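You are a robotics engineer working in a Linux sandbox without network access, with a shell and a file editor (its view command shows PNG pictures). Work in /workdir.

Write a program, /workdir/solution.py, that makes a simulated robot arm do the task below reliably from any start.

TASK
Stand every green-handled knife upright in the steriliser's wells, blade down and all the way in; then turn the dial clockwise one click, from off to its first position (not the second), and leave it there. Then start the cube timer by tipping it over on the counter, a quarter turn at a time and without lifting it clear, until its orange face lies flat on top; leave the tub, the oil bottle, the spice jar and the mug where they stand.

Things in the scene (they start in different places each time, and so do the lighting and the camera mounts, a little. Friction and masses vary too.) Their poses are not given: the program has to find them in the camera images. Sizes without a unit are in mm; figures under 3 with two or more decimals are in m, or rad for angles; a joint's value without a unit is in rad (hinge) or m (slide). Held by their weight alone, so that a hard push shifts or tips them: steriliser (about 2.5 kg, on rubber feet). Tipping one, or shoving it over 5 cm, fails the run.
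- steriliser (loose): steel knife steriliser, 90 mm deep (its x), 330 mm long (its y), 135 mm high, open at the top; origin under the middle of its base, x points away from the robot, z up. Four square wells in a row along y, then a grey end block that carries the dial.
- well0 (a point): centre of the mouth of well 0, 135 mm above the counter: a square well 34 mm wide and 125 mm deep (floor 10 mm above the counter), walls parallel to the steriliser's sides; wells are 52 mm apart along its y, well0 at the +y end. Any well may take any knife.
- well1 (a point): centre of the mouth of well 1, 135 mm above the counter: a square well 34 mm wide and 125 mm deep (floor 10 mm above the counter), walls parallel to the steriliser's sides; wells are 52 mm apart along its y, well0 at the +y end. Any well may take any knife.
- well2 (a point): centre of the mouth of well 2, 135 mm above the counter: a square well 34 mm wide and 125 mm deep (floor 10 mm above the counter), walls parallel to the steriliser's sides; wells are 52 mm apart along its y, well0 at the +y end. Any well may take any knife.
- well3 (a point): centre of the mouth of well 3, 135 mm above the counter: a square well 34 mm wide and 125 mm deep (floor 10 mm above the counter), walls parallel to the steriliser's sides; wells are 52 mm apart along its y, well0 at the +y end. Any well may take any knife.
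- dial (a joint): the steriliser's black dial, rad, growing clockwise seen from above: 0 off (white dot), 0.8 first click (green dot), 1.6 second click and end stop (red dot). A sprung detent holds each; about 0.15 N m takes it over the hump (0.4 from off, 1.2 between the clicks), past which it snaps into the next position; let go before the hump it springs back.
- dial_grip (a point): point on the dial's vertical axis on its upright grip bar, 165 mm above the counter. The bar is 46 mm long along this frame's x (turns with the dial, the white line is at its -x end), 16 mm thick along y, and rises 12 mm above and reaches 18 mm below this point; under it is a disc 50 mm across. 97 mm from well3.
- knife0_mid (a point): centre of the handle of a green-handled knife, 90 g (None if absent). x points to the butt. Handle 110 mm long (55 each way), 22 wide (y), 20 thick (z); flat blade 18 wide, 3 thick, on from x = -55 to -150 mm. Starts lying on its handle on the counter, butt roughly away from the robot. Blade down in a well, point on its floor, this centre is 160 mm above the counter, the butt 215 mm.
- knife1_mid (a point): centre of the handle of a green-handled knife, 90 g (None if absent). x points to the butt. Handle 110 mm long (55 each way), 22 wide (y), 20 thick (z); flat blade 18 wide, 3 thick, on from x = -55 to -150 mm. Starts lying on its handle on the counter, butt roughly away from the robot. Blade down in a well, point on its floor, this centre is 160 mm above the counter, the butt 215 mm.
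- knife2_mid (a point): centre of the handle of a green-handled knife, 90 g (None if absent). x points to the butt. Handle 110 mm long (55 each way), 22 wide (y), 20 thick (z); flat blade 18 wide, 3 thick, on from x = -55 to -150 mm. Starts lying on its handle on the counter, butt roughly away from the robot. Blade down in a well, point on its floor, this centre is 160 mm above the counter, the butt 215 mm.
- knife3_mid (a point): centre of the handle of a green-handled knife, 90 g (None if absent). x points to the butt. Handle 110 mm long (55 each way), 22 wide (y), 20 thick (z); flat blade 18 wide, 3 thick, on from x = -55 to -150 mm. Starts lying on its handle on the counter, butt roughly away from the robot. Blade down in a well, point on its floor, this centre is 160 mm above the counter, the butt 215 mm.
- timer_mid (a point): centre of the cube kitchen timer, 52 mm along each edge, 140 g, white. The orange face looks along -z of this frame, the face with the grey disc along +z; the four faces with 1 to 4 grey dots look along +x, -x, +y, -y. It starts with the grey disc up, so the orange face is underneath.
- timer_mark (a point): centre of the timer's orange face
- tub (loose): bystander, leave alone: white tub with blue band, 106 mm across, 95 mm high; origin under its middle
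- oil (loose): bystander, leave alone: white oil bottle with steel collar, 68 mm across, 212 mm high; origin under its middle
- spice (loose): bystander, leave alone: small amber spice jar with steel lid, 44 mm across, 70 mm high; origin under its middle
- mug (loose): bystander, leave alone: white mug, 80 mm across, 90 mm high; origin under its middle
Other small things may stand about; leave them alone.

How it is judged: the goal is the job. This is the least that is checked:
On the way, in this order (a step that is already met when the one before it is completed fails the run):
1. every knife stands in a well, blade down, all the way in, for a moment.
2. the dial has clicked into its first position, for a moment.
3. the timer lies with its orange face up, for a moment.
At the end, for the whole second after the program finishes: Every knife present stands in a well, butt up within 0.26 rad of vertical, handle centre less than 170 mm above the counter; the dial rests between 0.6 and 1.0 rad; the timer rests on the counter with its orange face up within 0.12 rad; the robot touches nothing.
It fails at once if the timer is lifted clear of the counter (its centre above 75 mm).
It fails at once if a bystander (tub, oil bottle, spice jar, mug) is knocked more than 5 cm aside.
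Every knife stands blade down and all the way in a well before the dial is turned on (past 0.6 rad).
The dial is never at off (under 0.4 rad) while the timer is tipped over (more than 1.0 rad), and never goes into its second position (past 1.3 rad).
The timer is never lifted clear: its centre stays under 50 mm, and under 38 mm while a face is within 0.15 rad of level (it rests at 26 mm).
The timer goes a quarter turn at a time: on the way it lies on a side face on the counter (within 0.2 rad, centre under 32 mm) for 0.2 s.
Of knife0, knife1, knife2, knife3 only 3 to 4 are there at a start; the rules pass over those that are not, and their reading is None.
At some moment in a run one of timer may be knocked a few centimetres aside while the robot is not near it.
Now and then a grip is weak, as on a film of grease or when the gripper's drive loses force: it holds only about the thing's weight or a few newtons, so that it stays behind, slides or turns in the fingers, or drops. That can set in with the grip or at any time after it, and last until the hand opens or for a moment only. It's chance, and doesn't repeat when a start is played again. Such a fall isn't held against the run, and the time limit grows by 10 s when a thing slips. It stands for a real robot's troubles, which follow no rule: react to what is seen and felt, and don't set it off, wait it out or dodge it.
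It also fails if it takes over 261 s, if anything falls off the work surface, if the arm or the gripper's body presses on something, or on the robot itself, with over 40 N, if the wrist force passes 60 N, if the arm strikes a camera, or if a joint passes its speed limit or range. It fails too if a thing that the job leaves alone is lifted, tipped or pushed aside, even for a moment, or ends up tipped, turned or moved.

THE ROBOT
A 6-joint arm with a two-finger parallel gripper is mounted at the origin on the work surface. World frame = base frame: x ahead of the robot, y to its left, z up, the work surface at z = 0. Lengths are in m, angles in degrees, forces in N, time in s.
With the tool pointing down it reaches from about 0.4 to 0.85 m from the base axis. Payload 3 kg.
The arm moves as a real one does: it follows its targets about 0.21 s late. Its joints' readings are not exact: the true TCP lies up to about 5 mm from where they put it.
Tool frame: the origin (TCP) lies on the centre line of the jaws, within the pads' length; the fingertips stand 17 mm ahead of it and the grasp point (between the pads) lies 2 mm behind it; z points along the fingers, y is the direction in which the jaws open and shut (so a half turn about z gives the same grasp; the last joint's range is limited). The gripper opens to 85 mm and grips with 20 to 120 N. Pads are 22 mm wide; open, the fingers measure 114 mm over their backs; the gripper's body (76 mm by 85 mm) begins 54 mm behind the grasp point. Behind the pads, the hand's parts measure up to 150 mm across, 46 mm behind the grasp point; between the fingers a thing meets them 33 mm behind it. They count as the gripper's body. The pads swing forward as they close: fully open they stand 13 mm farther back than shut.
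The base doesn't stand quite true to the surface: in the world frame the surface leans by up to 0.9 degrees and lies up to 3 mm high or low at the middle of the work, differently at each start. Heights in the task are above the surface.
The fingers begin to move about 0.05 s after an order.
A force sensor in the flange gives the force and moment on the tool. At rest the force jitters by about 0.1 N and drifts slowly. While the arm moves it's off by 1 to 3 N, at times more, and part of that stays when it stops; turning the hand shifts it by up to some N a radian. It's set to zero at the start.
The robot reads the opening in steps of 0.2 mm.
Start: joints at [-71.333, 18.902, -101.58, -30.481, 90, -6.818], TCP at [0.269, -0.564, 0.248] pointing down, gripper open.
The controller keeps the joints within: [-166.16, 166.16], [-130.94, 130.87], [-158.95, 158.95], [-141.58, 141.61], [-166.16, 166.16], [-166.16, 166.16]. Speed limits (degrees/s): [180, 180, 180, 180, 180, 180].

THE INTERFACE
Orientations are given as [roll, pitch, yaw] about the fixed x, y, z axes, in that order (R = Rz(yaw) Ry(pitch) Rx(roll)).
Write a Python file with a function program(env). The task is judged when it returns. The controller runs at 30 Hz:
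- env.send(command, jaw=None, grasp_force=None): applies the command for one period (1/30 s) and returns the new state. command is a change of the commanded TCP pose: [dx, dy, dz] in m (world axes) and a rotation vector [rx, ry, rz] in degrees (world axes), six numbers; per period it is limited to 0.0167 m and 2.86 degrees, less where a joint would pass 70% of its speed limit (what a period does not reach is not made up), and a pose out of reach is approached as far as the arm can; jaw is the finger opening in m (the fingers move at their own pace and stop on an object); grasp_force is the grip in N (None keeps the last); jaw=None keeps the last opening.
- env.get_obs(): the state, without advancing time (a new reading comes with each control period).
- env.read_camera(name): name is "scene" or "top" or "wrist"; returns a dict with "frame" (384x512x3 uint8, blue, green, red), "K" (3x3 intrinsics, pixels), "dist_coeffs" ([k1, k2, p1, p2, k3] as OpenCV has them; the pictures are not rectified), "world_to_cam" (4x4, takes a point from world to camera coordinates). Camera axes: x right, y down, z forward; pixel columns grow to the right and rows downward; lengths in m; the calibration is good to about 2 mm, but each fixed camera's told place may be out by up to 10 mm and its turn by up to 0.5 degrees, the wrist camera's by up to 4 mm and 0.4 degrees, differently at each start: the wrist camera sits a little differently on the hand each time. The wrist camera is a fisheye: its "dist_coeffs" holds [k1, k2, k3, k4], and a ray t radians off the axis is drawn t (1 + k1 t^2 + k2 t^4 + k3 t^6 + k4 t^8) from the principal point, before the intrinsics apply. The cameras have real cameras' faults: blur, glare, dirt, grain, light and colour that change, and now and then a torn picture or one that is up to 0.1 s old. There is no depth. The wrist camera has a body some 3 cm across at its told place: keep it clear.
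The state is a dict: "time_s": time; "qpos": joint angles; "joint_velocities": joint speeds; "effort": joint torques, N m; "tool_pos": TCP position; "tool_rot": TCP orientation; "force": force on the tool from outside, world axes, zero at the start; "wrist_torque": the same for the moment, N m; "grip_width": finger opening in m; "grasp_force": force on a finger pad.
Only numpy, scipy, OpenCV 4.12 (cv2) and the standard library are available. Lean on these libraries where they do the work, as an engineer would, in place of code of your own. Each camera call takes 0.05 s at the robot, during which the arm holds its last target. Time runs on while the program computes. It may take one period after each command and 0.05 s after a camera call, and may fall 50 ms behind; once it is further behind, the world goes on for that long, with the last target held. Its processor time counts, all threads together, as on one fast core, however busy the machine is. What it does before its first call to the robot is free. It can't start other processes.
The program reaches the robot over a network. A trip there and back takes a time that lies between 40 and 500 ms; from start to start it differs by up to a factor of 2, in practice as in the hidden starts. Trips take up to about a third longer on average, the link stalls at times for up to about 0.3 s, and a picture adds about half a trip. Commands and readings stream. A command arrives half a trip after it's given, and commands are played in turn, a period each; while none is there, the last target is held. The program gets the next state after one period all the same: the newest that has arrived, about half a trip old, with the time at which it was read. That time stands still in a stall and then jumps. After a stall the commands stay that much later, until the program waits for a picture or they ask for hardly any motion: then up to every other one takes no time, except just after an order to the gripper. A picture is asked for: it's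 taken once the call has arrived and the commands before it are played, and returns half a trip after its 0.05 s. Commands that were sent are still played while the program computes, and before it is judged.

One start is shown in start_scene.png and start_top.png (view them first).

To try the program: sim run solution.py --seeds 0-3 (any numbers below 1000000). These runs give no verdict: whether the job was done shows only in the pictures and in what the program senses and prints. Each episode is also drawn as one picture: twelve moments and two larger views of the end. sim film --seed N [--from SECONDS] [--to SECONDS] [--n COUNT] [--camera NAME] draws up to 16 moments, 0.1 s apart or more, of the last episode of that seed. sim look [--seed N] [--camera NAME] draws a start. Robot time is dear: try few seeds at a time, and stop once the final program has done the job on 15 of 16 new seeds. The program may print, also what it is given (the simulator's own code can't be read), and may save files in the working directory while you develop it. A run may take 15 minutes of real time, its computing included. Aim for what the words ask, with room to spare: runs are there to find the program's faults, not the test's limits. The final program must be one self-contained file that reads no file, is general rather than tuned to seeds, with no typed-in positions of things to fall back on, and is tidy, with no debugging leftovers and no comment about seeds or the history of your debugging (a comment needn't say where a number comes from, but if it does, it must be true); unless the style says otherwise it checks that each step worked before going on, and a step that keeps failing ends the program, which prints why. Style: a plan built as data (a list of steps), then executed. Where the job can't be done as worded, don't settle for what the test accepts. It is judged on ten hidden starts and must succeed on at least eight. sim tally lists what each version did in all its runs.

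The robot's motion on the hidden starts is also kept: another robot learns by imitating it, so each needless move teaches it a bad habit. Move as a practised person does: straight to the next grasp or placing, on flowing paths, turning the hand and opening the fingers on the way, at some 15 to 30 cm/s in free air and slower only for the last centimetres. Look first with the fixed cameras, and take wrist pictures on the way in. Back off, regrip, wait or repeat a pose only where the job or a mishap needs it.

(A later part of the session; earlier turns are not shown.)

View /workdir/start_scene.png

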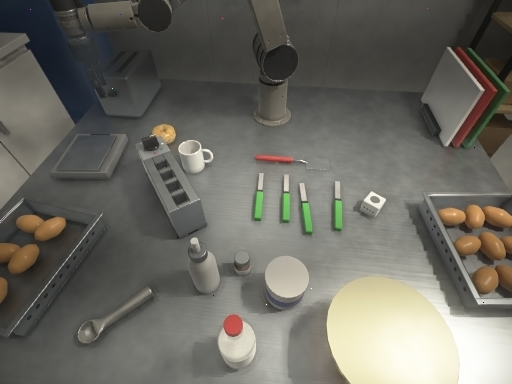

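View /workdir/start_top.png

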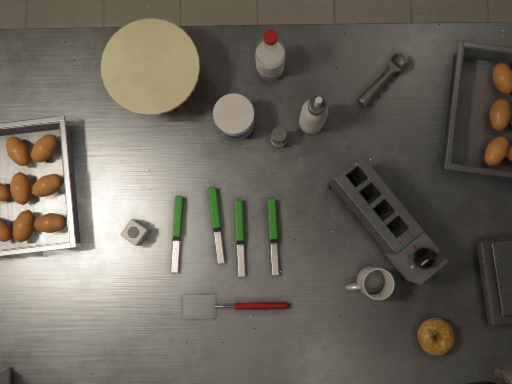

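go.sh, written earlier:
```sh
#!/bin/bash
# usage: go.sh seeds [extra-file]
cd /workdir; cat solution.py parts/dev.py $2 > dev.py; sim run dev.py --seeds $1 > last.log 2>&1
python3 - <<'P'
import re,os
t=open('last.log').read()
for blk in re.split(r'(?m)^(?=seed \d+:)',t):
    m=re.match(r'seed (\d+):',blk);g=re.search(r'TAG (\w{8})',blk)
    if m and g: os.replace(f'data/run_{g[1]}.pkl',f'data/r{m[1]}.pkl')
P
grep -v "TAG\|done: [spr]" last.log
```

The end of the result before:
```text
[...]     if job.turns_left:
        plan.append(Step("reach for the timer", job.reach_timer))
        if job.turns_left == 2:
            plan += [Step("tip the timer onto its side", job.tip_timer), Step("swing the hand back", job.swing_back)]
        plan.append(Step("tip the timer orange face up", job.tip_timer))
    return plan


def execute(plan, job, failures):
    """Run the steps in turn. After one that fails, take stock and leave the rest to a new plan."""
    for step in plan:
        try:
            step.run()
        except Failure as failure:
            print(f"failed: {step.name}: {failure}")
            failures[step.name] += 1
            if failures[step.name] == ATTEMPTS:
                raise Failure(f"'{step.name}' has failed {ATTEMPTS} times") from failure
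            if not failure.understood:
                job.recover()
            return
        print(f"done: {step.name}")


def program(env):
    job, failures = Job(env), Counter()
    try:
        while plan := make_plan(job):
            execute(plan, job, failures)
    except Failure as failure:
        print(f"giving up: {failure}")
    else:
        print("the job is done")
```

```bash
cd /workdir && wc -l solution.py && sed -n 1,720p solution.py
```

```bash
cd /workdir && cat go.sh ev.py st.py roll.py tr.py dv.py parts/dev.py; sim tally | tail -20
```

```text
1557 solution.py
"""Stand the knives in the steriliser, switch it on, and tip the cube timer over.

Poses are 4x4 matrices; lengths are in m and angles in degrees unless said otherwise.
"""
from collections import Counter
from functools import cached_property
from itertools import product
from typing import Callable, NamedTuple

import cv2
import numpy as np
from scipy.ndimage import convolve1d
from scipy.optimize import least_squares
from scipy.signal.windows import tukey
from scipy.spatial.transform import Rotation

cv2.setNumThreads(1)

DT = 1 / 30
X, Y, Z = np.eye(3)

# Steriliser, in its own frame.
STERILISER_HALF = np.array([0.045, 0.165, 0.0675])
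RIM, WELL_DEPTH = 0.135, 0.125
MOUTH_HALF = 0.020                   # a well with its dark lip, as it shows in a picture
WELL_Y = 0.135 - 0.052 * np.arange(4)
DIAL_Y, DIAL_TOP, DIAL_CLICK = WELL_Y[3] - 0.097, 0.177, np.degrees(0.8)
# Knife, from the middle of its handle.
HANDLE_HALF = np.array([0.055, 0.011, 0.010])
HANDLE_ROUNDING, TIP = 0.003, 0.150
# Timer.
CUBE_HALF, DISC_RADIUS = 0.026, 0.015
# Bystanders: radius (the mug's with its handle), height, and the circles (radius, height)
# they are recognised by.
BYSTANDERS = {
    "bowl": (0.124, 0.125, [(0.123, 0.125)]),
    "tub": (0.053, 0.095, [(0.053, 0.095)]),
    "mug": (0.062, 0.090, [(0.039, 0.090), (0.035, 0.090), (0.038, 0.002)]),
    "oil bottle": (0.034, 0.212, [(0.008, 0.212), (0.012, 0.180), (0.020, 0.165)]),
    "spice jar": (0.022, 0.070, [(0.018, 0.070), (0.018, 0.060), (0.018, 0.008)]),
}
TRAY_HEIGHT = 0.078


class Failure(Exception):
    """A step did not work; `understood` if how things now stand is known without a new look."""

    def __init__(self, reason, understood=False):
        super().__init__(reason)
        self.understood = understood


# ---------------------------------------------------------------- geometry

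def shift(x=0.0, y=0.0, z=0.0):
    pose = np.eye(4)
    pose[:3, 3] = x, y, z
    return pose


def turn(axis, angle):
    pose = np.eye(4)
    pose[:3, :3] = cv2.Rodrigues(axis * np.radians(angle))[0]
    return pose


def apply(pose, points):
    return np.asarray(points) @ pose[:3, :3].T + pose[:3, 3]


def unit(v):
    return v / (np.linalg.norm(v, axis=-1, keepdims=True) + 1e-12)


def heading(v):
    return np.degrees(np.arctan2(v[1], v[0]))


def angle_between(a, b):
    return np.degrees(np.arccos(np.clip(unit(a) @ unit(b), -1, 1)))


def turn_between(a, b):
    return np.degrees(Rotation.from_matrix(a[:3, :3].T @ b[:3, :3]).magnitude())


def cheapest(options):
    return min(options, key=lambda option: option[0])


def flat_pose(point, yaw):
    return shift(*point) @ turn(Z, yaw)


def lean(tilt):
    """The tool pointing down, then swung by tilt towards +x, which is its camera's side."""
    return turn(Y, -tilt) @ turn(X, 180)


inv = np.linalg.inv


# ---------------------------------------------------------------- pictures

class View:
    """A picture with its calibration; `pose` is the camera's pose in the world."""

    def __init__(self, shot):
        self.frame = cv2.medianBlur(shot["frame"], 3) // 2 + shot["frame"] // 2
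        self.K = np.array(shot["K"], float)
        self.dist = np.array(shot["dist_coeffs"], float)
        self.pose = inv(shot["world_to_cam"])
        self.lens = cv2.fisheye if len(self.dist) == 4 else cv2

    def project(self, points):
        local = apply(inv(self.pose), points).reshape(-1, 1, 3)
        local[..., 2] = np.maximum(local[..., 2], 1e-3)
        return self.lens.projectPoints(local, np.zeros(3), np.zeros(3), self.K, self.dist)[0][:, 0]

    def rays(self, pixels):
        flat = self.lens.undistortPoints(np.array(pixels, float).reshape(-1, 1, 2), self.K, self.dist)
        return unit(np.insert(flat[:, 0], 2, 1, axis=1)) @ self.pose[:3, :3].T

    def rectify(self, image, plane, half, step):
        """The image laid on the xy plane of a pose, `half` cells each way; columns run along x."""
        local = inv(self.pose) @ plane @ shift(-half[0] * step, -half[1] * step)
        to_ray = local[:3, [0, 1, 3]] * [step, step, 1]
        maps = self.lens.initUndistortRectifyMap(self.K, self.dist, inv(to_ray), np.eye(3),
                                                 (2 * half[0] + 1, 2 * half[1] + 1), cv2.CV_32FC1)
        return cv2.remap(image, *maps, cv2.INTER_LINEAR, borderMode=cv2.BORDER_REPLICATE)

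    def at(self, image, points):
        return sample(image, self.project(points)[None])[0]

    @cached_property
    def tone(self):
        """Brightness, compressed so that edges in shadow count too."""
        return np.sqrt(self.frame.mean(axis=2, dtype=np.float32) + 4)

    @cached_property
    def balanced(self):
        """Blue, green and red with the light's tint removed, taking the scene as mostly grey."""
        some = self.frame[::4, ::4].reshape(-1, 3).astype(np.float32) + 1
        lit = some[(some.min(axis=1) > 12) & (some.max(axis=1) < 245)]
        tint = np.median(lit / lit.mean(axis=1, keepdims=True), axis=0) if len(lit) else 1
        return cv2.split(cv2.GaussianBlur(self.frame.astype(np.float32), (0, 0), 0.7) / tint)

    @cached_property
    def green(self):
        """About 0 on grey things and 10 on a knife handle."""
        b, g, r = self.balanced
        return np.clip(25 * (g - np.maximum(b, r)) / (g + 40), 0, 12)

    @cached_property
    def chroma(self):
        """Like `green`, but in step with brightness, which keeps blurred edges in their place."""
        b, g, r = self.balanced
        excess = np.maximum(g - np.maximum(b, r), 0)
        return 12 * excess / (cv2.blur(cv2.dilate(excess, np.ones((41, 41))), (15, 15)) + 15)

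    @cached_property
    def orange(self):
        b, g, r = self.balanced
        return ((r - b > 0.25 * r + 8) & (r >= g)).astype(np.float32)


def sample(image, pixels):
    return cv2.remap(image, pixels.astype(np.float32), None, cv2.INTER_LINEAR,
                     borderMode=cv2.BORDER_REPLICATE)


# ---------------------------------------------------------------- edge models
# An outline is an array with a row for each point on an edge: position (3), direction of
# the edge (3), direction across it (3), and +1 / -1 / 0 where the image grows brighter /
# darker / either in that direction.

def edge(a, b, across, polarity, spacing=0.004):
    a, b = np.array(a, float), np.array(b, float)
    count = max(2, round(np.linalg.norm(b - a) / spacing))
    points = np.linspace(a, b, count + 2)[1:-1]
    return np.c_[points, np.tile([*unit(b - a), *across, polarity], (count, 1))]


def rectangle(centre, half_x, half_y, polarity, spacing=0.004):
    sides = [(s * half_x * X, half_y * Y) for s in (1, -1)] + [(s * half_y * Y, half_x * X) for s in (1, -1)]
    return np.vstack([edge(centre + out - along, centre + out + along, unit(out), polarity, spacing)
                      for out, along in sides])


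def circle(centre, radius, polarity, count=32):
    angles = np.arange(count) * 2 * np.pi / count
    out = np.c_[np.cos(angles), np.sin(angles), np.zeros(count)]
    return np.c_[centre + radius * out, np.cross(Z, out), out, np.full(count, polarity)]


def box_edges(half, eye, polarity, rounding, creases=False):
    """The silhouette of a rounded box seen from `eye`, and on request the edges between seen faces."""
    rows, axes, core = [], np.eye(3), half - rounding
    for k, si, sj in product(range(3), (1, -1), (1, -1)):
        i, j = (k + 1) % 3, (k + 2) % 3
        seen = int(si * eye[i] > half[i]) + int(sj * eye[j] > half[j])
        if seen == 1 or (seen == 2 and creases):
            out = si * axes[i] + sj * axes[j]
            normal = unit(out if seen == 2 else np.cross(axes[k], eye - out * half))
            normal *= np.sign(normal @ out)
            middle = out * core + rounding * normal
            rows.append(edge(middle - axes[k] * core, middle + axes[k] * core, normal,
                             polarity if seen == 1 else 0, min(0.004, half[k] / 6)))
    return np.vstack(rows)


def moved(pose, outline):
    rotation = pose[:3, :3].T
    return np.c_[apply(pose, outline[:, :3]), outline[:, 3:6] @ rotation,
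                 outline[:, 6:9] @ rotation, outline[:, 9]]


def plane_scores(view, outline, centre, half, step, yaws):
    """How well a level outline matches at each yaw and each cell of a grid about `centre`."""
    pad = int(np.linalg.norm(outline[:, :2], axis=1).max() / step) + 3
    plane = shift(*centre) @ shift(z=outline[0, 2])
    flat = view.rectify(view.tone, plane, (half[0] + pad, half[1] + pad), step)
    flat = cv2.GaussianBlur(flat, (0, 0), 0.6)
    gx, gy = (cv2.Sobel(flat, cv2.CV_32F, *order, scale=1 / 8) for order in ((1, 0), (0, 1)))
    size = np.hypot(gx, gy) + 1e-6
    features = np.dstack([gx, gy, (gx * gx - gy * gy) / size, 2 * gx * gy / size]) / (size + 0.25)[..., None]
    rows, columns = 2 * half[1] + 1, 2 * half[0] + 1
    layers = cv2.split(features)
    scores = np.zeros((len(yaws), rows, columns), np.float32)
    for score, yaw in zip(scores, yaws):
        for x, y, *_, nx, ny, _, polarity in moved(turn(Z, yaw), outline).tolist():
            u, v = pad + round(x / step), pad + round(y / step)
            weights = (polarity * nx, polarity * ny) if polarity else (nx * nx - ny * ny, 2 * nx * ny)
            for layer, weight in zip(layers[:2] if polarity else layers[2:], weights):
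                score += weight * layer[v:v + rows, u:u + columns]
    return scores / len(outline)


def best_cell(scores, centre, step, yaws):
    k, row, column = np.unravel_index(scores.argmax(), scores.shape)
    offset = step * np.array([column - scores.shape[2] // 2, row - scores.shape[1] // 2, 0])
    return flat_pose(centre + offset, yaws[k]), float(scores.max())


def search(view, outline, centre, reach, step, yaws):
    """The best level pose of an outline within `reach` (x, y) of `centre`, and its score."""
    half = [round(r / step) for r in reach]
    return best_cell(plane_scores(view, outline, centre, half, step, yaws), centre, step, yaws)


def edge_profiles(view, image, outline, offsets):
    """Pixels and normals of an outline, and the slope of the image at offsets across it."""
    pixels = view.project(outline[:, :3])
    along = unit(view.project(outline[:, :3] + 1e-3 * outline[:, 3:6]) - pixels)
    across = view.project(outline[:, :3] + 1e-3 * outline[:, 6:9]) - pixels
    normals = along[:, ::-1] * [1, -1]
    normals *= np.where((normals * across).sum(axis=1) < 0, -1, 1)[:, None]
    line = pixels[:, None] + offsets[:, None] * normals[:, None]
    slope = sum(sign * sample(image, line + (sign * normals + side * along)[:, None])
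                for sign in (1, -1) for side in (-1, 0, 1)) / 6
    return pixels, normals, np.where(outline[:, 9:] == 0, np.abs(slope), slope * outline[:, 9:])


def edge_score(view, image, outline):
    slope = edge_profiles(view, image, outline, np.array([-0.7, 0.0, 0.7]))[2].max(axis=1)
    return float(np.mean(slope / (np.abs(slope) + 0.3)))


def fit_edges(sources, pose_of, spread, reaches):
    """Fit pose_of(parameters) to the edges near its outline.

    sources: (view, image, function from the eye in the model's frame to an outline).
    spread: how far each parameter is expected to lie from zero.
    reaches: the search distance of each round, in pixels.
    Returns the pose and the share of the outline that lies on an edge.
    """
    values = np.zeros(len(spread) + 1)       # the last one is how far blur moves light over dark
    scale = np.append(spread, 0.7)

    def misses(values):
        pose = pose_of((values * scale)[:-1])
        return np.concatenate([((view.project(apply(pose, outline[:, :3])) - found) * normals).sum(axis=1)
                               + values[-1] * scale[-1] * outline[:, 9]
                               for view, outline, found, normals in matches])

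    for reach in reaches:
        pose = pose_of((values * scale)[:-1])
        offsets = np.arange(-reach, reach + 0.1, 0.25)
        matches, strengths = [], []
        for view, image, outline_from in sources:
            outline = outline_from(apply(inv(pose), view.pose[:3, 3]))
            pixels, normals, slope = edge_profiles(view, image, moved(pose, outline), offsets)
            peak = offsets[(slope * np.exp(-0.5 * (offsets / reach) ** 2)).argmax(axis=1)]
            near = np.maximum(slope, 0) * (np.abs(offsets - peak[:, None]) <= 1.25)
            centre = (near ** 2 @ offsets) / ((near ** 2).sum(axis=1) + 1e-9)
            matches.append((view, outline, pixels + centre[:, None] * normals, normals))
            strengths.append(near.max(axis=1))
        strength = np.concatenate(strengths)
        for softness in (reach, reach / 3, reach / 5):
            weight = strength / (strength + 0.3) / np.hypot(1, misses(values) / max(softness, 0.6))
            values = least_squares(lambda v: np.append(weight * misses(v), v), values,
                                   method="lm", max_nfev=2).x
    return pose_of((values * scale)[:-1]), float(np.mean((np.abs(misses(values)) < 1.2) & (strength > 0.15)))


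# ---------------------------------------------------------------- finding things

REACH_CENTRE, REACH = np.array([0.55, 0.0, 0.0]), (0.42, 0.69)     # the counter ahead of the arm

WELLS = np.vstack([rectangle(np.array([0, y, RIM]), MOUTH_HALF, MOUTH_HALF, 1) for y in WELL_Y])
STERILISER_TOP = rectangle(RIM * Z, *STERILISER_HALF[:2], 0, spacing=0.012)
DIAL_DISC = circle(np.array([0, DIAL_Y, RIM]), 0.025, 1)
BLADE = np.vstack([edge([-0.068, y, 0], [-TIP, y, 0], Y, 0) for y in (-0.009, 0.009)])
CUBE_TOP = rectangle(CUBE_HALF * Z, CUBE_HALF, CUBE_HALF, 0, spacing=0.006)
CUBE_DISC = circle(CUBE_HALF * Z, DISC_RADIUS, 1)

# Straight stretches of the open gripper's outline as the wrist camera sees it, left to
# right: both ends, in mm in the tool frame.
HAND_EDGES = [
    (13.5, -65.7, -96.2, 13.5, -71.7, -53.9), (13.5, -60.0, -50.1, 13.5, -54.2, -47.9),
    (11.0, -48.6, -2.1, 11.0, -43.1, -1.7), (5.4, -43.7, 4.0, -13.0, -44.1, 4.0),
    (-11.0, -43.1, -1.1, -11.0, -43.0, -17.7), (-17.5, -44.1, -11.8, -17.5, -24.4, -34.3),
    (30.0, -14.3, -78.8, 30.0, -9.4, -78.7), (30.0, -8.8, -78.8, 30.0, -4.7, -79.9),
    (30.0, -3.7, -79.9, 30.0, 1.0, -78.5), (30.0, 1.4, -78.4, 30.0, 5.9, -78.7),
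    (-17.5, 37.0, -36.5, -17.5, 45.7, -26.2), (-11.0, 42.1, -30.5, -11.0, 42.3, -0.1),
    (-12.1, 43.4, 4.0, 6.7, 42.1, 4.0), (11.0, 41.4, -0.9, 11.0, 48.0, -1.6),
    (13.5, 52.4, -47.2, 13.5, 58.0, -49.3), (13.5, 69.0, -52.6, 13.5, 65.5, -95.7),
]
FINGERTIP_ROW = 230                  # the hand shows below this row of a wrist picture


def fit_mount(views, told):
    """The wrist camera's pose on the hand, from the outline of the open gripper in its pictures."""
    corners = np.array(HAND_EDGES).reshape(-1, 2, 3) / 1000
    outline = np.vstack([edge(a, b, unit(np.cross(b - a, a - told[:3, 3])), 1, 0.002) for a, b in corners])
    for view in views:
        view.pose = told
    hand, share = fit_edges([(view, np.log(view.tone) * 5, lambda eye: outline) for view in views],
< truncated lines 340-435 >
...s)
    if view.lens is cv2.fisheye:
        rows = np.indices(view.tone.shape, np.float32)[0]
        scores[:, view.rectify(rows, shift(*guess[:3, 3]) @ shift(z=CUBE_HALF), (45, 45), step) > FINGERTIP_ROW] = -1
    starts = []
    for _ in range(12):
        starts.append(best_cell(scores, guess[:3, 3], step, yaws)[0])
        k, row, column = np.unravel_index(scores.argmax(), scores.shape)
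        scores[max(k - 1, 0):k + 2, max(row - 2, 0):row + 3, max(column - 2, 0):column + 3] = -1
    start = max(starts, key=lambda pose: cube_score(view, pose, disc))
    return fit_timer(view, start, disc, 0.001 if view.lens is cv2.fisheye else 1e-4)


def face_points(cube, normal):
    """Points spread over the middle of the cube's face with this normal (in its own frame)."""
    u, v = np.roll(normal, 1), np.roll(normal, 2)
    steps = np.linspace(-0.012, 0.012, 5)
    return apply(cube, [CUBE_HALF * normal + a * u + b * v for a, b in product(steps, steps)])


def shows_orange(view, cube, normal):
    facing = apply(inv(cube), view.pose[:3, 3]) @ normal > 2 * CUBE_HALF
    return facing and view.at(view.orange, face_points(cube, normal)).mean() > 0.6


def match_disc(view, cube):
    """How far from the middle of this pose's +z face the grey disc matches best, and how well."""
    steps = np.arange(-0.006, 0.0061, 0.0015)
    score, offset = max((edge_score(view, view.tone, moved(cube @ shift(x, y), CUBE_DISC)), np.hypot(x, y))
                        for x, y in product(steps, steps))
    return offset, score


def knife_pose(middle, to_butt):
    along = unit(to_butt)
    across = unit(np.cross(Z, along))
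    pose = shift(*middle)
    pose[:3, :3] = np.c_[along, across, np.cross(along, across)]
    return pose


def upright(point, yaw):
    """A knife's pose, blade down, with its point at `point`."""
    return flat_pose(point, yaw) @ turn(Y, -90) @ shift(x=TIP)


def handle_outline(eye):
    return box_edges(HANDLE_HALF, eye, -1, HANDLE_ROUNDING)


def green_bars(view, image, centre, reach, step):
    """The ends of each handle-sized green bar, on the level plane through `centre`."""
    half = [round(r / step) for r in reach]
    flat = np.clip(view.rectify(image, shift(*centre), half, step) / 2 - 0.5, 0, 1)
    span = np.arange(-round(0.062 / step), round(0.062 / step) + 1) * step
    cells = np.dstack(np.meshgrid(*(step * np.arange(-h, h + 1) for h in half)))
    yaws, kernels, bars = np.arange(0, 180, 6), [], []
    for yaw in yaws:
        u, v = np.abs(np.dstack(np.meshgrid(span, span)) @ turn(Z, yaw)[:2, :2]).transpose(2, 0, 1)
        inside, around = (u < 0.055) & (v < 0.011), (u < 0.061) & (v < 0.019)
        kernels.append(((1.2 * inside - 0.2 * around) / inside.sum()).astype(np.float32))
    while len(bars) < len(WELL_Y):
        x, y, w, h = cv2.boundingRect(cv2.dilate(cv2.erode((flat > 0.5).astype(np.uint8), np.ones((4, 4))),
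                                                 np.ones((15, 15))))
        if w == 0:
            break
        scores = np.array([cv2.filter2D(flat[y:y + h, x:x + w], -1, k, borderType=cv2.BORDER_CONSTANT)
                           for k in kernels])
        if scores.max() < 0.33:
            break
        k, row, column = np.unravel_index(scores.argmax(), scores.shape)
        pose = flat_pose(centre + [*cells[y + row, x + column], 0], yaws[k])
        u, v = ((cells - cells[y + row, x + column]) @ pose[:2, :2]).transpose(2, 0, 1)
        covered = (np.abs(u) < 0.068) & (np.abs(v) < 0.015)
        points = cells[covered & (flat > 0.6)]
        along, middle = cv2.fitLine(points, cv2.DIST_L2, 0, 0.01, 0.01).reshape(2, 2)
        extent = np.percentile((points - middle) @ along, [1, 99])
        bars.append(centre + np.c_[middle + np.outer(extent, along), [0, 0]])
        flat[covered] = 0
    return bars


def blade_score(views, knife):
    """How much a dark bolster and a blade show where this pose puts them."""
    bolster = edge([-0.064, -0.008, 0.003], [-0.064, 0.008, 0.003], -X, 1, 0.001)
    outline = moved(knife, np.vstack([BLADE, bolster]))
    return sum(max(edge_score(view, view.tone, moved(shift(x, y), outline))
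                   for x, y in product((-0.003, 0, 0.003), repeat=2)) for view in views)


def loose_green(view, standing):
    """The picture's greenness without the knives that stand in wells."""
    image = view.green.copy()
    for pose in standing:
        corners = apply(pose, list(product((-0.025, 0.062), (-0.022, 0.022), (-0.028, 0.028))))
        cv2.fillConvexPoly(image, cv2.convexHull(view.project(corners).round().astype(np.int32)), 0)
    return image


def loose_handles(view, standing):
    return green_bars(view, loose_green(view, standing), REACH_CENTRE + 0.015 * Z, REACH, 0.003)


def find_knives(top, scene, standing):
    """Poses of the knives that lie about; `standing` are the poses of those already in wells."""
    scene_green = loose_green(scene, standing)
    eye, knives = top.pose[:3, 3], []
    heights = np.array(list(product(np.arange(0.01, 0.2, 0.009), repeat=2)))
    for ends in loose_handles(top, standing):
        # Each end may be at any height on its ray: the scene camera tells which.
        options = eye + (ends - eye) * ((eye[2] - heights) / (eye[2] - 0.015))[..., None]
        points = np.linspace(options[:, 0], options[:, 1], 12, axis=1)[:, 1:-1]
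        seen = np.minimum(scene.at(scene_green, points) / 4, 1).reshape(len(heights), -1).mean(axis=1)
        length = np.linalg.norm(options[:, 1] - options[:, 0], axis=1)
        merit = seen - np.maximum(np.abs(length - 0.112) - 0.006, 0) / 0.05 - heights.min(axis=1)
        merit[0] += 0.45
        a, b = options[merit.argmax()]
        knives.append(max((knife_pose((a + b) / 2, d) for d in (b - a, a - b)),
                          key=lambda pose: blade_score((top, scene), pose)))
    return knives


def find_laid_knives(top, scene):
    """The knives as they start, flat and butt away from the robot. Glare may hide one from either camera."""
    knives = []
    for a, b in loose_handles(top, []) + loose_handles(scene, []):
        middle = np.append((a + b)[:2] / 2, HANDLE_HALF[2])
        if all(np.linalg.norm(middle - pose[:3, 3]) > 0.04 for pose in knives):
            knives.append(knife_pose(middle, (b - a) * np.sign((b - a) @ middle)))
    return knives[:len(WELL_Y)]


def fit_knife(view, guess, flat):
    """Refine a knife's pose in a wrist picture; `flat` if it lies level at about the guessed height."""
    def without_near_end(eye):
        outline = handle_outline(eye)
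        return outline[outline[:, 0] * np.sign(eye[0]) < 0.045]

    def with_creases(eye):
        outline = box_edges(HANDLE_HALF, eye, -1, HANDLE_ROUNDING, creases=True)
        return outline[(outline[:, 9] != 0) | (outline[:, 3] == 0)]

    def refine(start, outline, depth, pitch, reaches):
        sight = (start - view.pose)[:3, 3]
        return fit_edges([(view, view.chroma, outline)],
                         lambda p: shift(*p[2] * unit(sight)) @ start @ flat_pose([*p[:2], 0], p[3]) @ turn(Y, p[4]),
                         [0.01, 0.01, depth, 6, pitch], reaches)

    bar = np.pad(np.ones((12, 56), np.float32), 4, constant_values=-0.5) / (12 * 56)
    yaws = np.arange(-24, 25, 6)
    images = [view.rectify(view.green, guess @ flat_pose(0.006 * Z, yaw), (55, 28), 0.002) for yaw in yaws]
    match = np.array([cv2.matchTemplate(np.minimum(image / 4, 1), bar, cv2.TM_CCORR) for image in images])
    dy, dx = 0.002 * (np.indices(match.shape[1:]) - np.array(match.shape[1:])[:, None, None] // 2)
    cell, _ = best_cell(match - 100 * (dx ** 2 + dy ** 2), np.zeros(3), 0.002, yaws)
    start = guess @ turn(Z, heading(cell[:, 0])) @ shift(*cell[:3, 3])
    # The end that faces the camera may be lost in shadow, so the far end places the handle first.
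    placed, _ = refine(start, without_near_end, 1e-5, 0.01, (10, 5))
    if flat:
        return refine(placed, with_creases, 0.006, 0.01, (5, 3, 2))
    return refine(placed, with_creases, 0.012, 6, (10, 6, 3, 2))


def handle_match(views, poses, seen_from=-0.051):
    """For each pose, how well green fills the handle (from x = seen_from on) and stops at its edge."""
    inside = np.array(list(product(np.linspace(seen_from, 0.051, 12), (-0.008, 0.008), (-0.007, 0.007))))
    outside = np.array([*product(np.linspace(seen_from, 0.05, 4), (-0.015, 0.015), (-0.016, 0.016)),
                        *product((0.064, 0.070, 0.076), (-0.005, 0.005), (-0.007, 0.007))])
    merit = 0
    for view, (points, weight) in product(views, ((inside, 1), (outside, -0.7))):
        world = points @ poses[:, :3, :3].transpose(0, 2, 1) + poses[:, None, :3, 3]
        pixels = view.project(world).reshape(len(poses), -1, 2)
        merit += weight * np.minimum(sample(view.green, pixels) / 4, 1).mean(axis=1)
    return merit / len(views)


def slipped(held, slide=0.0, depth=0.0, pivot=0.0):
    """A held knife's pose in the tool frame after it has slid and pivoted between the pads."""
    return shift(z=0.008) @ turn(Y, pivot) @ shift(z=-0.008) @ held @ shift(slide, 0, depth)


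def fit_held_knife(wrist, tool, held):
    """Refine a held knife's pose in the tool frame; also says whether both ends were where it puts them."""
    pose, share = fit_edges([(wrist, wrist.chroma, handle_outline)],
                            lambda p: tool @ slipped(held, *p[:3]) @ shift(y=p[3]),
                            [0.005, 0.0005, 3, 0.001], (9, 4, 2))
    side = np.sign(apply(inv(pose), wrist.pose[:3, 3])[2])
    butt, shoulder, past_butt, past_shoulder = (
        wrist.at(wrist.green, apply(pose, [(x, y, side * z) for y in (-0.004, 0, 0.004)])).mean()
        for x, z in ((0.055, -0.002), (-0.040, 0.01), (0.066, -0.01), (-0.075, 0.011)))
    held = inv(tool) @ pose
    held[1, 3] = 0
    return held, share > 0.45 and butt > 2 * past_butt + 0.5 and shoulder > 2 * past_shoulder - 0.5


def find_held_knife(views, tool, held):
    """A held knife's rough pose in the tool frame after a large slip, and how well it matches."""
    slips = np.array(list(product(np.arange(-0.056, 0.057, 0.004), (-0.004, 0, 0.004), np.arange(-48, 49, 3))))
    options = np.array([slipped(held, *slip) for slip in slips])
    merit = handle_match(views, tool @ options) - 20 * np.abs(slips[:, 1])
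    return options[merit.argmax()], merit.max()


def find_in_well(views, mouth):
    """The pose of a knife that has dropped into the well with this mouth, or None."""
    steps = np.arange(-0.018, 0.0181, 0.003)
    poses = np.array([mouth @ upright([x, y, -depth], 0)
                      for x, y, depth in product(steps, steps, (WELL_DEPTH, TIP - HANDLE_HALF[0]))])
    merit = np.array([handle_match([view], poses, seen_from=0.01) for view in views])
    best = merit.sum(axis=0).argmax()
    return poses[best] if merit[:, best].min() > 0.5 else None


def read_dial(view, dial):
    """The dial's angle, clockwise from off, from the white line on its bar; and the line's contrast."""
    line = np.outer(np.linspace(-0.019, -0.007, 7), X)
    options = list(product(np.arange(-10, 101, 2.5), np.arange(-0.002, 0.0021, 0.001)))
    points = [apply(dial @ turn(Z, -angle), [line + (y + side) * Y for side in (0, -0.005, 0.005)])
              for angle, y in options]
    tone = view.at(view.tone, np.array(points)).reshape(len(options), 3, -1)
    contrast = (tone[:, 0] - tone[:, 1:].max(axis=1)).mean(axis=1)
    return options[contrast.argmax()][0], float(contrast.max())


# ---------------------------------------------------------------- the arm

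SHOULDER, UPPER_ARM, FOREARM, WRIST_LINK, SIDE_OFFSET, HAND = 0.2755, 0.3619, 0.3148, 0.232, 0.0742, 0.2099
JOINT_RANGE = np.array([166.1, 130.8, 158.9, 141.5, 166.1, 166.1])
FLANGE = Rotation.from_matrix([[0, 0, 1], [0, -1, 0], [1, 0, 0]])
FAST, NEAR, SLOW, CREEP = 0.28, 0.12, 0.06, 0.014       # m/s
CLOSING_SPEED = 0.07                        # m/s
TURN_RATE, JOINT_RATE = 75, 100             # degrees/s
FRICTION_LAG = 0.45                         # degrees
MARGIN = 0.02                               # the clearance that is looked for

# Spheres (x, y, z, radius, weight) around the camera, body, knuckles and fingers, in the tool
# frame. A gap counts by its weight: the fingers are meant to come close to things.
HAND_SPHERES = np.array(
    [(0.071, -0.011, -0.124, 0.020, 1)]
    + [(0, 0, z, 0.044, 1) for z in (-0.095, -0.14, -0.19, -0.24)]
    + [(0, y, z, 0.016, 1.5) for y in (-0.052, 0.052) for z in (-0.05, -0.085)]
    + [(0, y, z, 0.010, 3) for y in (-0.024, 0.024) for z in (-0.025, 0)])


def solve_arm(poses):
    """Joint angles, the place of joint 4, and the spare reach for each tool pose."""
    x_axis, z_axis = poses[:, :3, 0], poses[:, :3, 2]
    wrist = poses[:, :3, 3] - HAND * z_axis
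    radius = np.maximum(np.hypot(wrist[:, 0], wrist[:, 1]), SIDE_OFFSET)
    q1 = np.arctan2(wrist[:, 1], wrist[:, 0]) - np.arcsin(SIDE_OFFSET / radius)
    out = np.c_[np.cos(q1), np.sin(q1), 0 * q1]
    side = np.cross(Z, out)
    q5 = np.arccos(np.clip(-np.vecdot(z_axis, side), -1, 1))
    pitch = np.pi / 2 - np.arctan2(np.vecdot(z_axis, out), -z_axis[:, 2])
    link = out * np.sin(pitch)[:, None] + np.outer(np.cos(pitch), Z)
    q6 = np.arctan2(np.vecdot(x_axis, np.cross(z_axis, link)), np.vecdot(x_axis, link))
    joint4 = wrist - WRIST_LINK * link
    u, v = np.vecdot(joint4, out), joint4[:, 2] - SHOULDER
    bend = np.arccos(np.clip((u * u + v * v - UPPER_ARM ** 2 - FOREARM ** 2) / (2 * UPPER_ARM * FOREARM), -1, 1))
    q2 = np.arctan2(u, v) - np.arctan2(FOREARM * np.sin(bend), UPPER_ARM + FOREARM * np.cos(bend))
    joints = np.degrees(np.c_[q1, q2, -bend, pitch - q2 - bend, q5, q6])
    return joints, joint4, UPPER_ARM + FOREARM - np.hypot(u, v)


def tool_poses(joints):
    """The tool pose for each row of joint angles."""
    q1, q2, q3, q4, q5, q6 = np.radians(joints).T
    pitches, lengths = np.c_[q2, q2 - q3, q2 - q3 + q4], [UPPER_ARM, FOREARM, WRIST_LINK]
    rotations = (Rotation.from_euler("ZYZ", np.c_[q1, pitches[:, 2], q5 - np.pi / 2]) * FLANGE
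                 * Rotation.from_rotvec(np.outer(q6, Z)))
    wrist = np.c_[np.sin(pitches) @ lengths, np.full(len(q1), SIDE_OFFSET), SHOULDER + np.cos(pitches) @ lengths]
    poses = np.tile(np.eye(4), (len(q1), 1, 1))
    poses[:, :3, :3] = rotations.as_matrix()
    poses[:, :3, 3] = Rotation.from_rotvec(np.outer(q1, Z)).apply(wrist) + rotations.apply(HAND * Z)
    return poses


def between(a, b, fractions):
    """Poses on the straight line from a to b, the hand turning the way its joints allow."""
    joints = solve_arm(np.array([a, b]))[0]
    poses = tool_poses(joints[0] + np.outer(fractions, joints[1] - joints[0]))
    poses[:, :3, 3] = a[:3, 3] + np.outer(fractions, (b - a)[:3, 3])
    return poses


def trace(corners, count):
    fractions = np.arange(1, count + 1) / count
    return np.vstack([between(a, b, fractions) for a, b in zip(corners, corners[1:])])
```

```text
#!/bin/bash
# usage: go.sh seeds [extra-file]
cd /workdir; cat solution.py parts/dev.py $2 > dev.py; sim run dev.py --seeds $1 > last.log 2>&1
python3 - <<'P'
import re,os
t=open('last.log').read()
for blk in re.split(r'(?m)^(?=seed \d+:)',t):
    m=re.match(r'seed (\d+):',blk);g=re.search(r'TAG (\w{8})',blk)
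    if m and g: os.replace(f'data/run_{g[1]}.pkl',f'data/r{m[1]}.pkl')
P
grep -v "TAG\|done: \|printed:\|drawn" last.log
import pickle,sys,cv2,numpy as np
for s in sys.argv[1:]:
  L=pickle.load(open(f'data/r{s}.pkl','rb'));print('seed',s)
  for i,e in L['ev']:print(i,'%.1f'%L['log'][max(i-1,0)]['time_s'],e)
I=[cv2.putText(p['frame'].copy(),str(k),(5,25),0,.8,(0,0,255),2) for k,p in enumerate(L['pics'])][3:][-24:]
while len(I)%4:I.append(I[0]*0)
cv2.imwrite('m.png',np.vstack([np.hstack(I[k:k+4]) for k in range(0,len(I),4)]))
# per-step force range, weak grips, and fit results
import pickle,sys,numpy as np
for s in sys.argv[1:]:
  L=pickle.load(open(f'data/r{s}.pkl','rb'));G=L['log'];print('seed',s);last=0
  for i,e in L['ev']:
    if e[0]!=' ':
      if i>last+3:
        F=np.array([o['force'] for o in G[max(last,i-110 if 'tip' not in e else 0):i]]);d=np.linalg.norm(F-np.median(F,0),axis=1).max()
        weak=sum(o['jaw']==0 and 0<o['grasp_force']<14 and o['grip_width']>.012 for o in G[last:i])
        if d>13 or weak>2 or e[0]!='d':print('  %d %.1f %s F%.0f weak%d'%(i,G[i-1]['time_s'],e,d,weak))
      last=i
    elif i>0 and 'mount' not in e:print('  ',i,e)
import pickle,sys,numpy as np
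for s in sys.argv[1:]:
  L=pickle.load(open(f'data/r{s}.pkl','rb'));G=L['log'];last=0
  for i,e in L['ev']:
    if e[0]!=' ':
      if 'tip the' in e: print(s,' '.join('%d'%round(o['g'][2]) for o in [o for o in G[last:i] if o['grasp_force']>5][::3]))
      last=i
import pickle,sys,numpy as np
np.set_printoptions(precision=1,suppress=True,linewidth=200,floatmode='fixed')
s,a,b,k=map(int,sys.argv[1:]);L=pickle.load(open(f'data/r{s}.pkl','rb'))['log']
for i in range(a,min(b,len(L)),k):
  o=L[i];print(i,'%.2f'%o['time_s'],o['cmd'][:3,3]*1e3,o['tool_pos']*1e3,o['force'],'w%.1f g%.0f'%(o['grip_width']*1e3,o['grasp_force']))
from solution import *
import pickle,sys,time
np.set_printoptions(precision=1,suppress=True,linewidth=200)
def load(s): return pickle.load(open(f'data/r{s}.pkl','rb'))
def de(L,x):
    if isinstance(x,tuple) and x[0]=='view':
        v=View(L['pics'][x[1]]);v.pose=x[2];v.idx=x[1];return v
    return [de(L,y) for y in x] if isinstance(x,list) else x
def calls(L,n): return [(de(L,a),r) for m,a,r in L['calls'] if m==n]
def fmt(r): return '%s %s'%(r[:3,3]*1e3,Rotation.from_matrix(r[:3,:3]).as_euler('xyz',degrees=True))
def crop(v,pts,img=None,w=50,h=80,k=4):
    uv=v.project(pts);c=((uv.min(0)+uv.max(0))/2).astype(int);I=v.frame if img is None else cv2.cvtColor(np.clip(img,0,255).astype(np.uint8),8)
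    I=cv2.resize(cv2.getRectSubPix(I,(2*w+1,2*h+1),(float(c[0]),float(c[1]))),None,fx=k,fy=k,interpolation=cv2.INTER_CUBIC)
    for p in uv: cv2.circle(I,tuple(((p-c+[w+.5,h+.5])*k).astype(int).tolist()),1,(0,0,255),-1)
    return I
def sheet(I,n):
    while len(I)%n:I.append(I[0]*0)
    cv2.imwrite('m.png',np.vstack([np.hstack(I[k:k+n]) for k in range(0,len(I),n)]))
def ol(v,P,f): return moved(P,f(apply(inv(P),v.pose[:3,3])))[:,:3]


import pickle as _pk, builtins as _b, traceback as _tb, zlib as _z
np.set_printoptions(precision=1,suppress=True,linewidth=200)
_L={'log':[],'pics':[],'calls':[],'ev':[]}
def print(*a):
    t=_L['log'][-1]['time_s'] if _L['log'] else 0
    _L['ev'].append((len(_L['log']),' '.join(map(str,a))));_b.print('%5.1f'%t,*a)
def _fmt(r):
    if isinstance(r,np.ndarray) and r.shape==(4,4): return '%s %s'%(r[:3,3]*1e3,Rotation.from_matrix(r[:3,:3]).as_euler('xyz',degrees=True))
    if isinstance(r,(tuple,list)): return ' '.join(map(_fmt,r))
    return 'None' if r is None else '%.2f'%r
def _wrap(n):
    f=globals()[n]
    def g(*a):
        r=f(*a)
        ser=lambda x:('view',x.idx,x.pose) if isinstance(x,View) else [ser(y) for y in x] if isinstance(x,list) else x
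        _L['calls'].append((n,[ser(x) for x in a],r))
        _L['ev'].append((len(_L['log']),'   %s #%d %s'%(n,len(_L['pics'])-1,_fmt((inv(a[2])@r[0],r[1]) if 'held' in n else r))))
        return r
    globals()[n]=g
for _n in 'fit_mount find_steriliser fit_knife fit_held_knife read_dial find_timer find_timer_near match_disc find_knives find_laid_knives find_in_well find_held_knife'.split(): _wrap(_n)
_vi=View.__init__
def _init(s,shot): _vi(s,shot);s.idx=len(_L['pics'])-1
View.__init__=_init
_send=Arm.send
def _s(s,pose):
    _send(s,pose);_L['log'].append(dict(s.state,cmd=pose,jaw=s.jaw,g=s._g() if hasattr(s,'_g') else np.zeros(3)))
Arm.send=_s
_fg=Arm.force_gauge
def _g(s):
    s._g=_fg(s);return s._g
Arm.force_gauge=_g
class _Env:
    def __init__(s,e): s.e=e;s.send=e.send;s.get_obs=e.get_obs
    def read_camera(s,n):
        d=s.e.read_camera(n);_L['pics'].append(dict(d,name=n,i=len(_L['log'])));return d
_prog=program
def program(env):
    try:_prog(_Env(env))
    except Exception: _b.print(_tb.format_exc())
    finally:
        tag='%08x'%_z.crc32(np.asarray(_L['pics'][0]['world_to_cam']).tobytes())
        _pk.dump(_L,open(f'/workdir/data/run_{tag}.pkl','wb'));_b.print('TAG',tag)
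versions 1-1: 4 runs
version 2, ex1.py: 1 runs, on seeds 0; peak wrist force 1 N, highest fall 0 mm, largest shift of a thing to be left alone 0 mm
version 3, cap.py: 28 runs, on seeds 4-31; peak wrist force 0 N, highest fall 0 mm, largest shift of a thing to be left alone 0 mm
version 4, dev.py: 1 runs, on seeds 0; peak wrist force 38 N, highest fall 0 mm, largest shift of a thing to be left alone 0 mm
version 5, dev.py: 3 runs, on seeds 0-2; peak wrist force 60 N, highest fall 7 mm, largest shift of a thing to be left alone 0 mm
version 6, dev.py: 4 runs, on seeds 0-3; peak wrist force 54 N, highest fall 4 mm, largest shift of a thing to be left alone 0 mm
version 7, dev.py: 4 runs, on seeds 2-5; peak wrist force 28 N, highest fall 4 mm, largest shift of a thing to be left alone 23 mm
version 8, dev.py: 4 runs, on seeds 6-9; peak wrist force 60 N, highest fall 115 mm, largest shift of a thing to be left alone 0 mm
version 9, dev.py: 4 runs, on seeds 7-10; peak wrist force 31 N, highest fall 14 mm, largest shift of a thing to be left alone 0 mm
version 10, dev.py: 4 runs, on seeds 8-11; peak wrist force 60 N, highest fall 70 mm, largest shift of a thing to be left alone 0 mm
version 11, dev.py: 8 runs, on seeds 12-19; peak wrist force 27 N, highest fall 13 mm, largest shift of a thing to be left alone 0 mm
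version 12, dev.py: 4 runs, on seeds 20-23; peak wrist force 36 N, highest fall 6 mm, largest shift of a thing to be left alone 0 mm
version 13, dev.py: 6 runs, on seeds 22-27; peak wrist force 41 N, highest fall 10 mm, largest shift of a thing to be left alone 0 mm
The program as it stands hasn't run.
```

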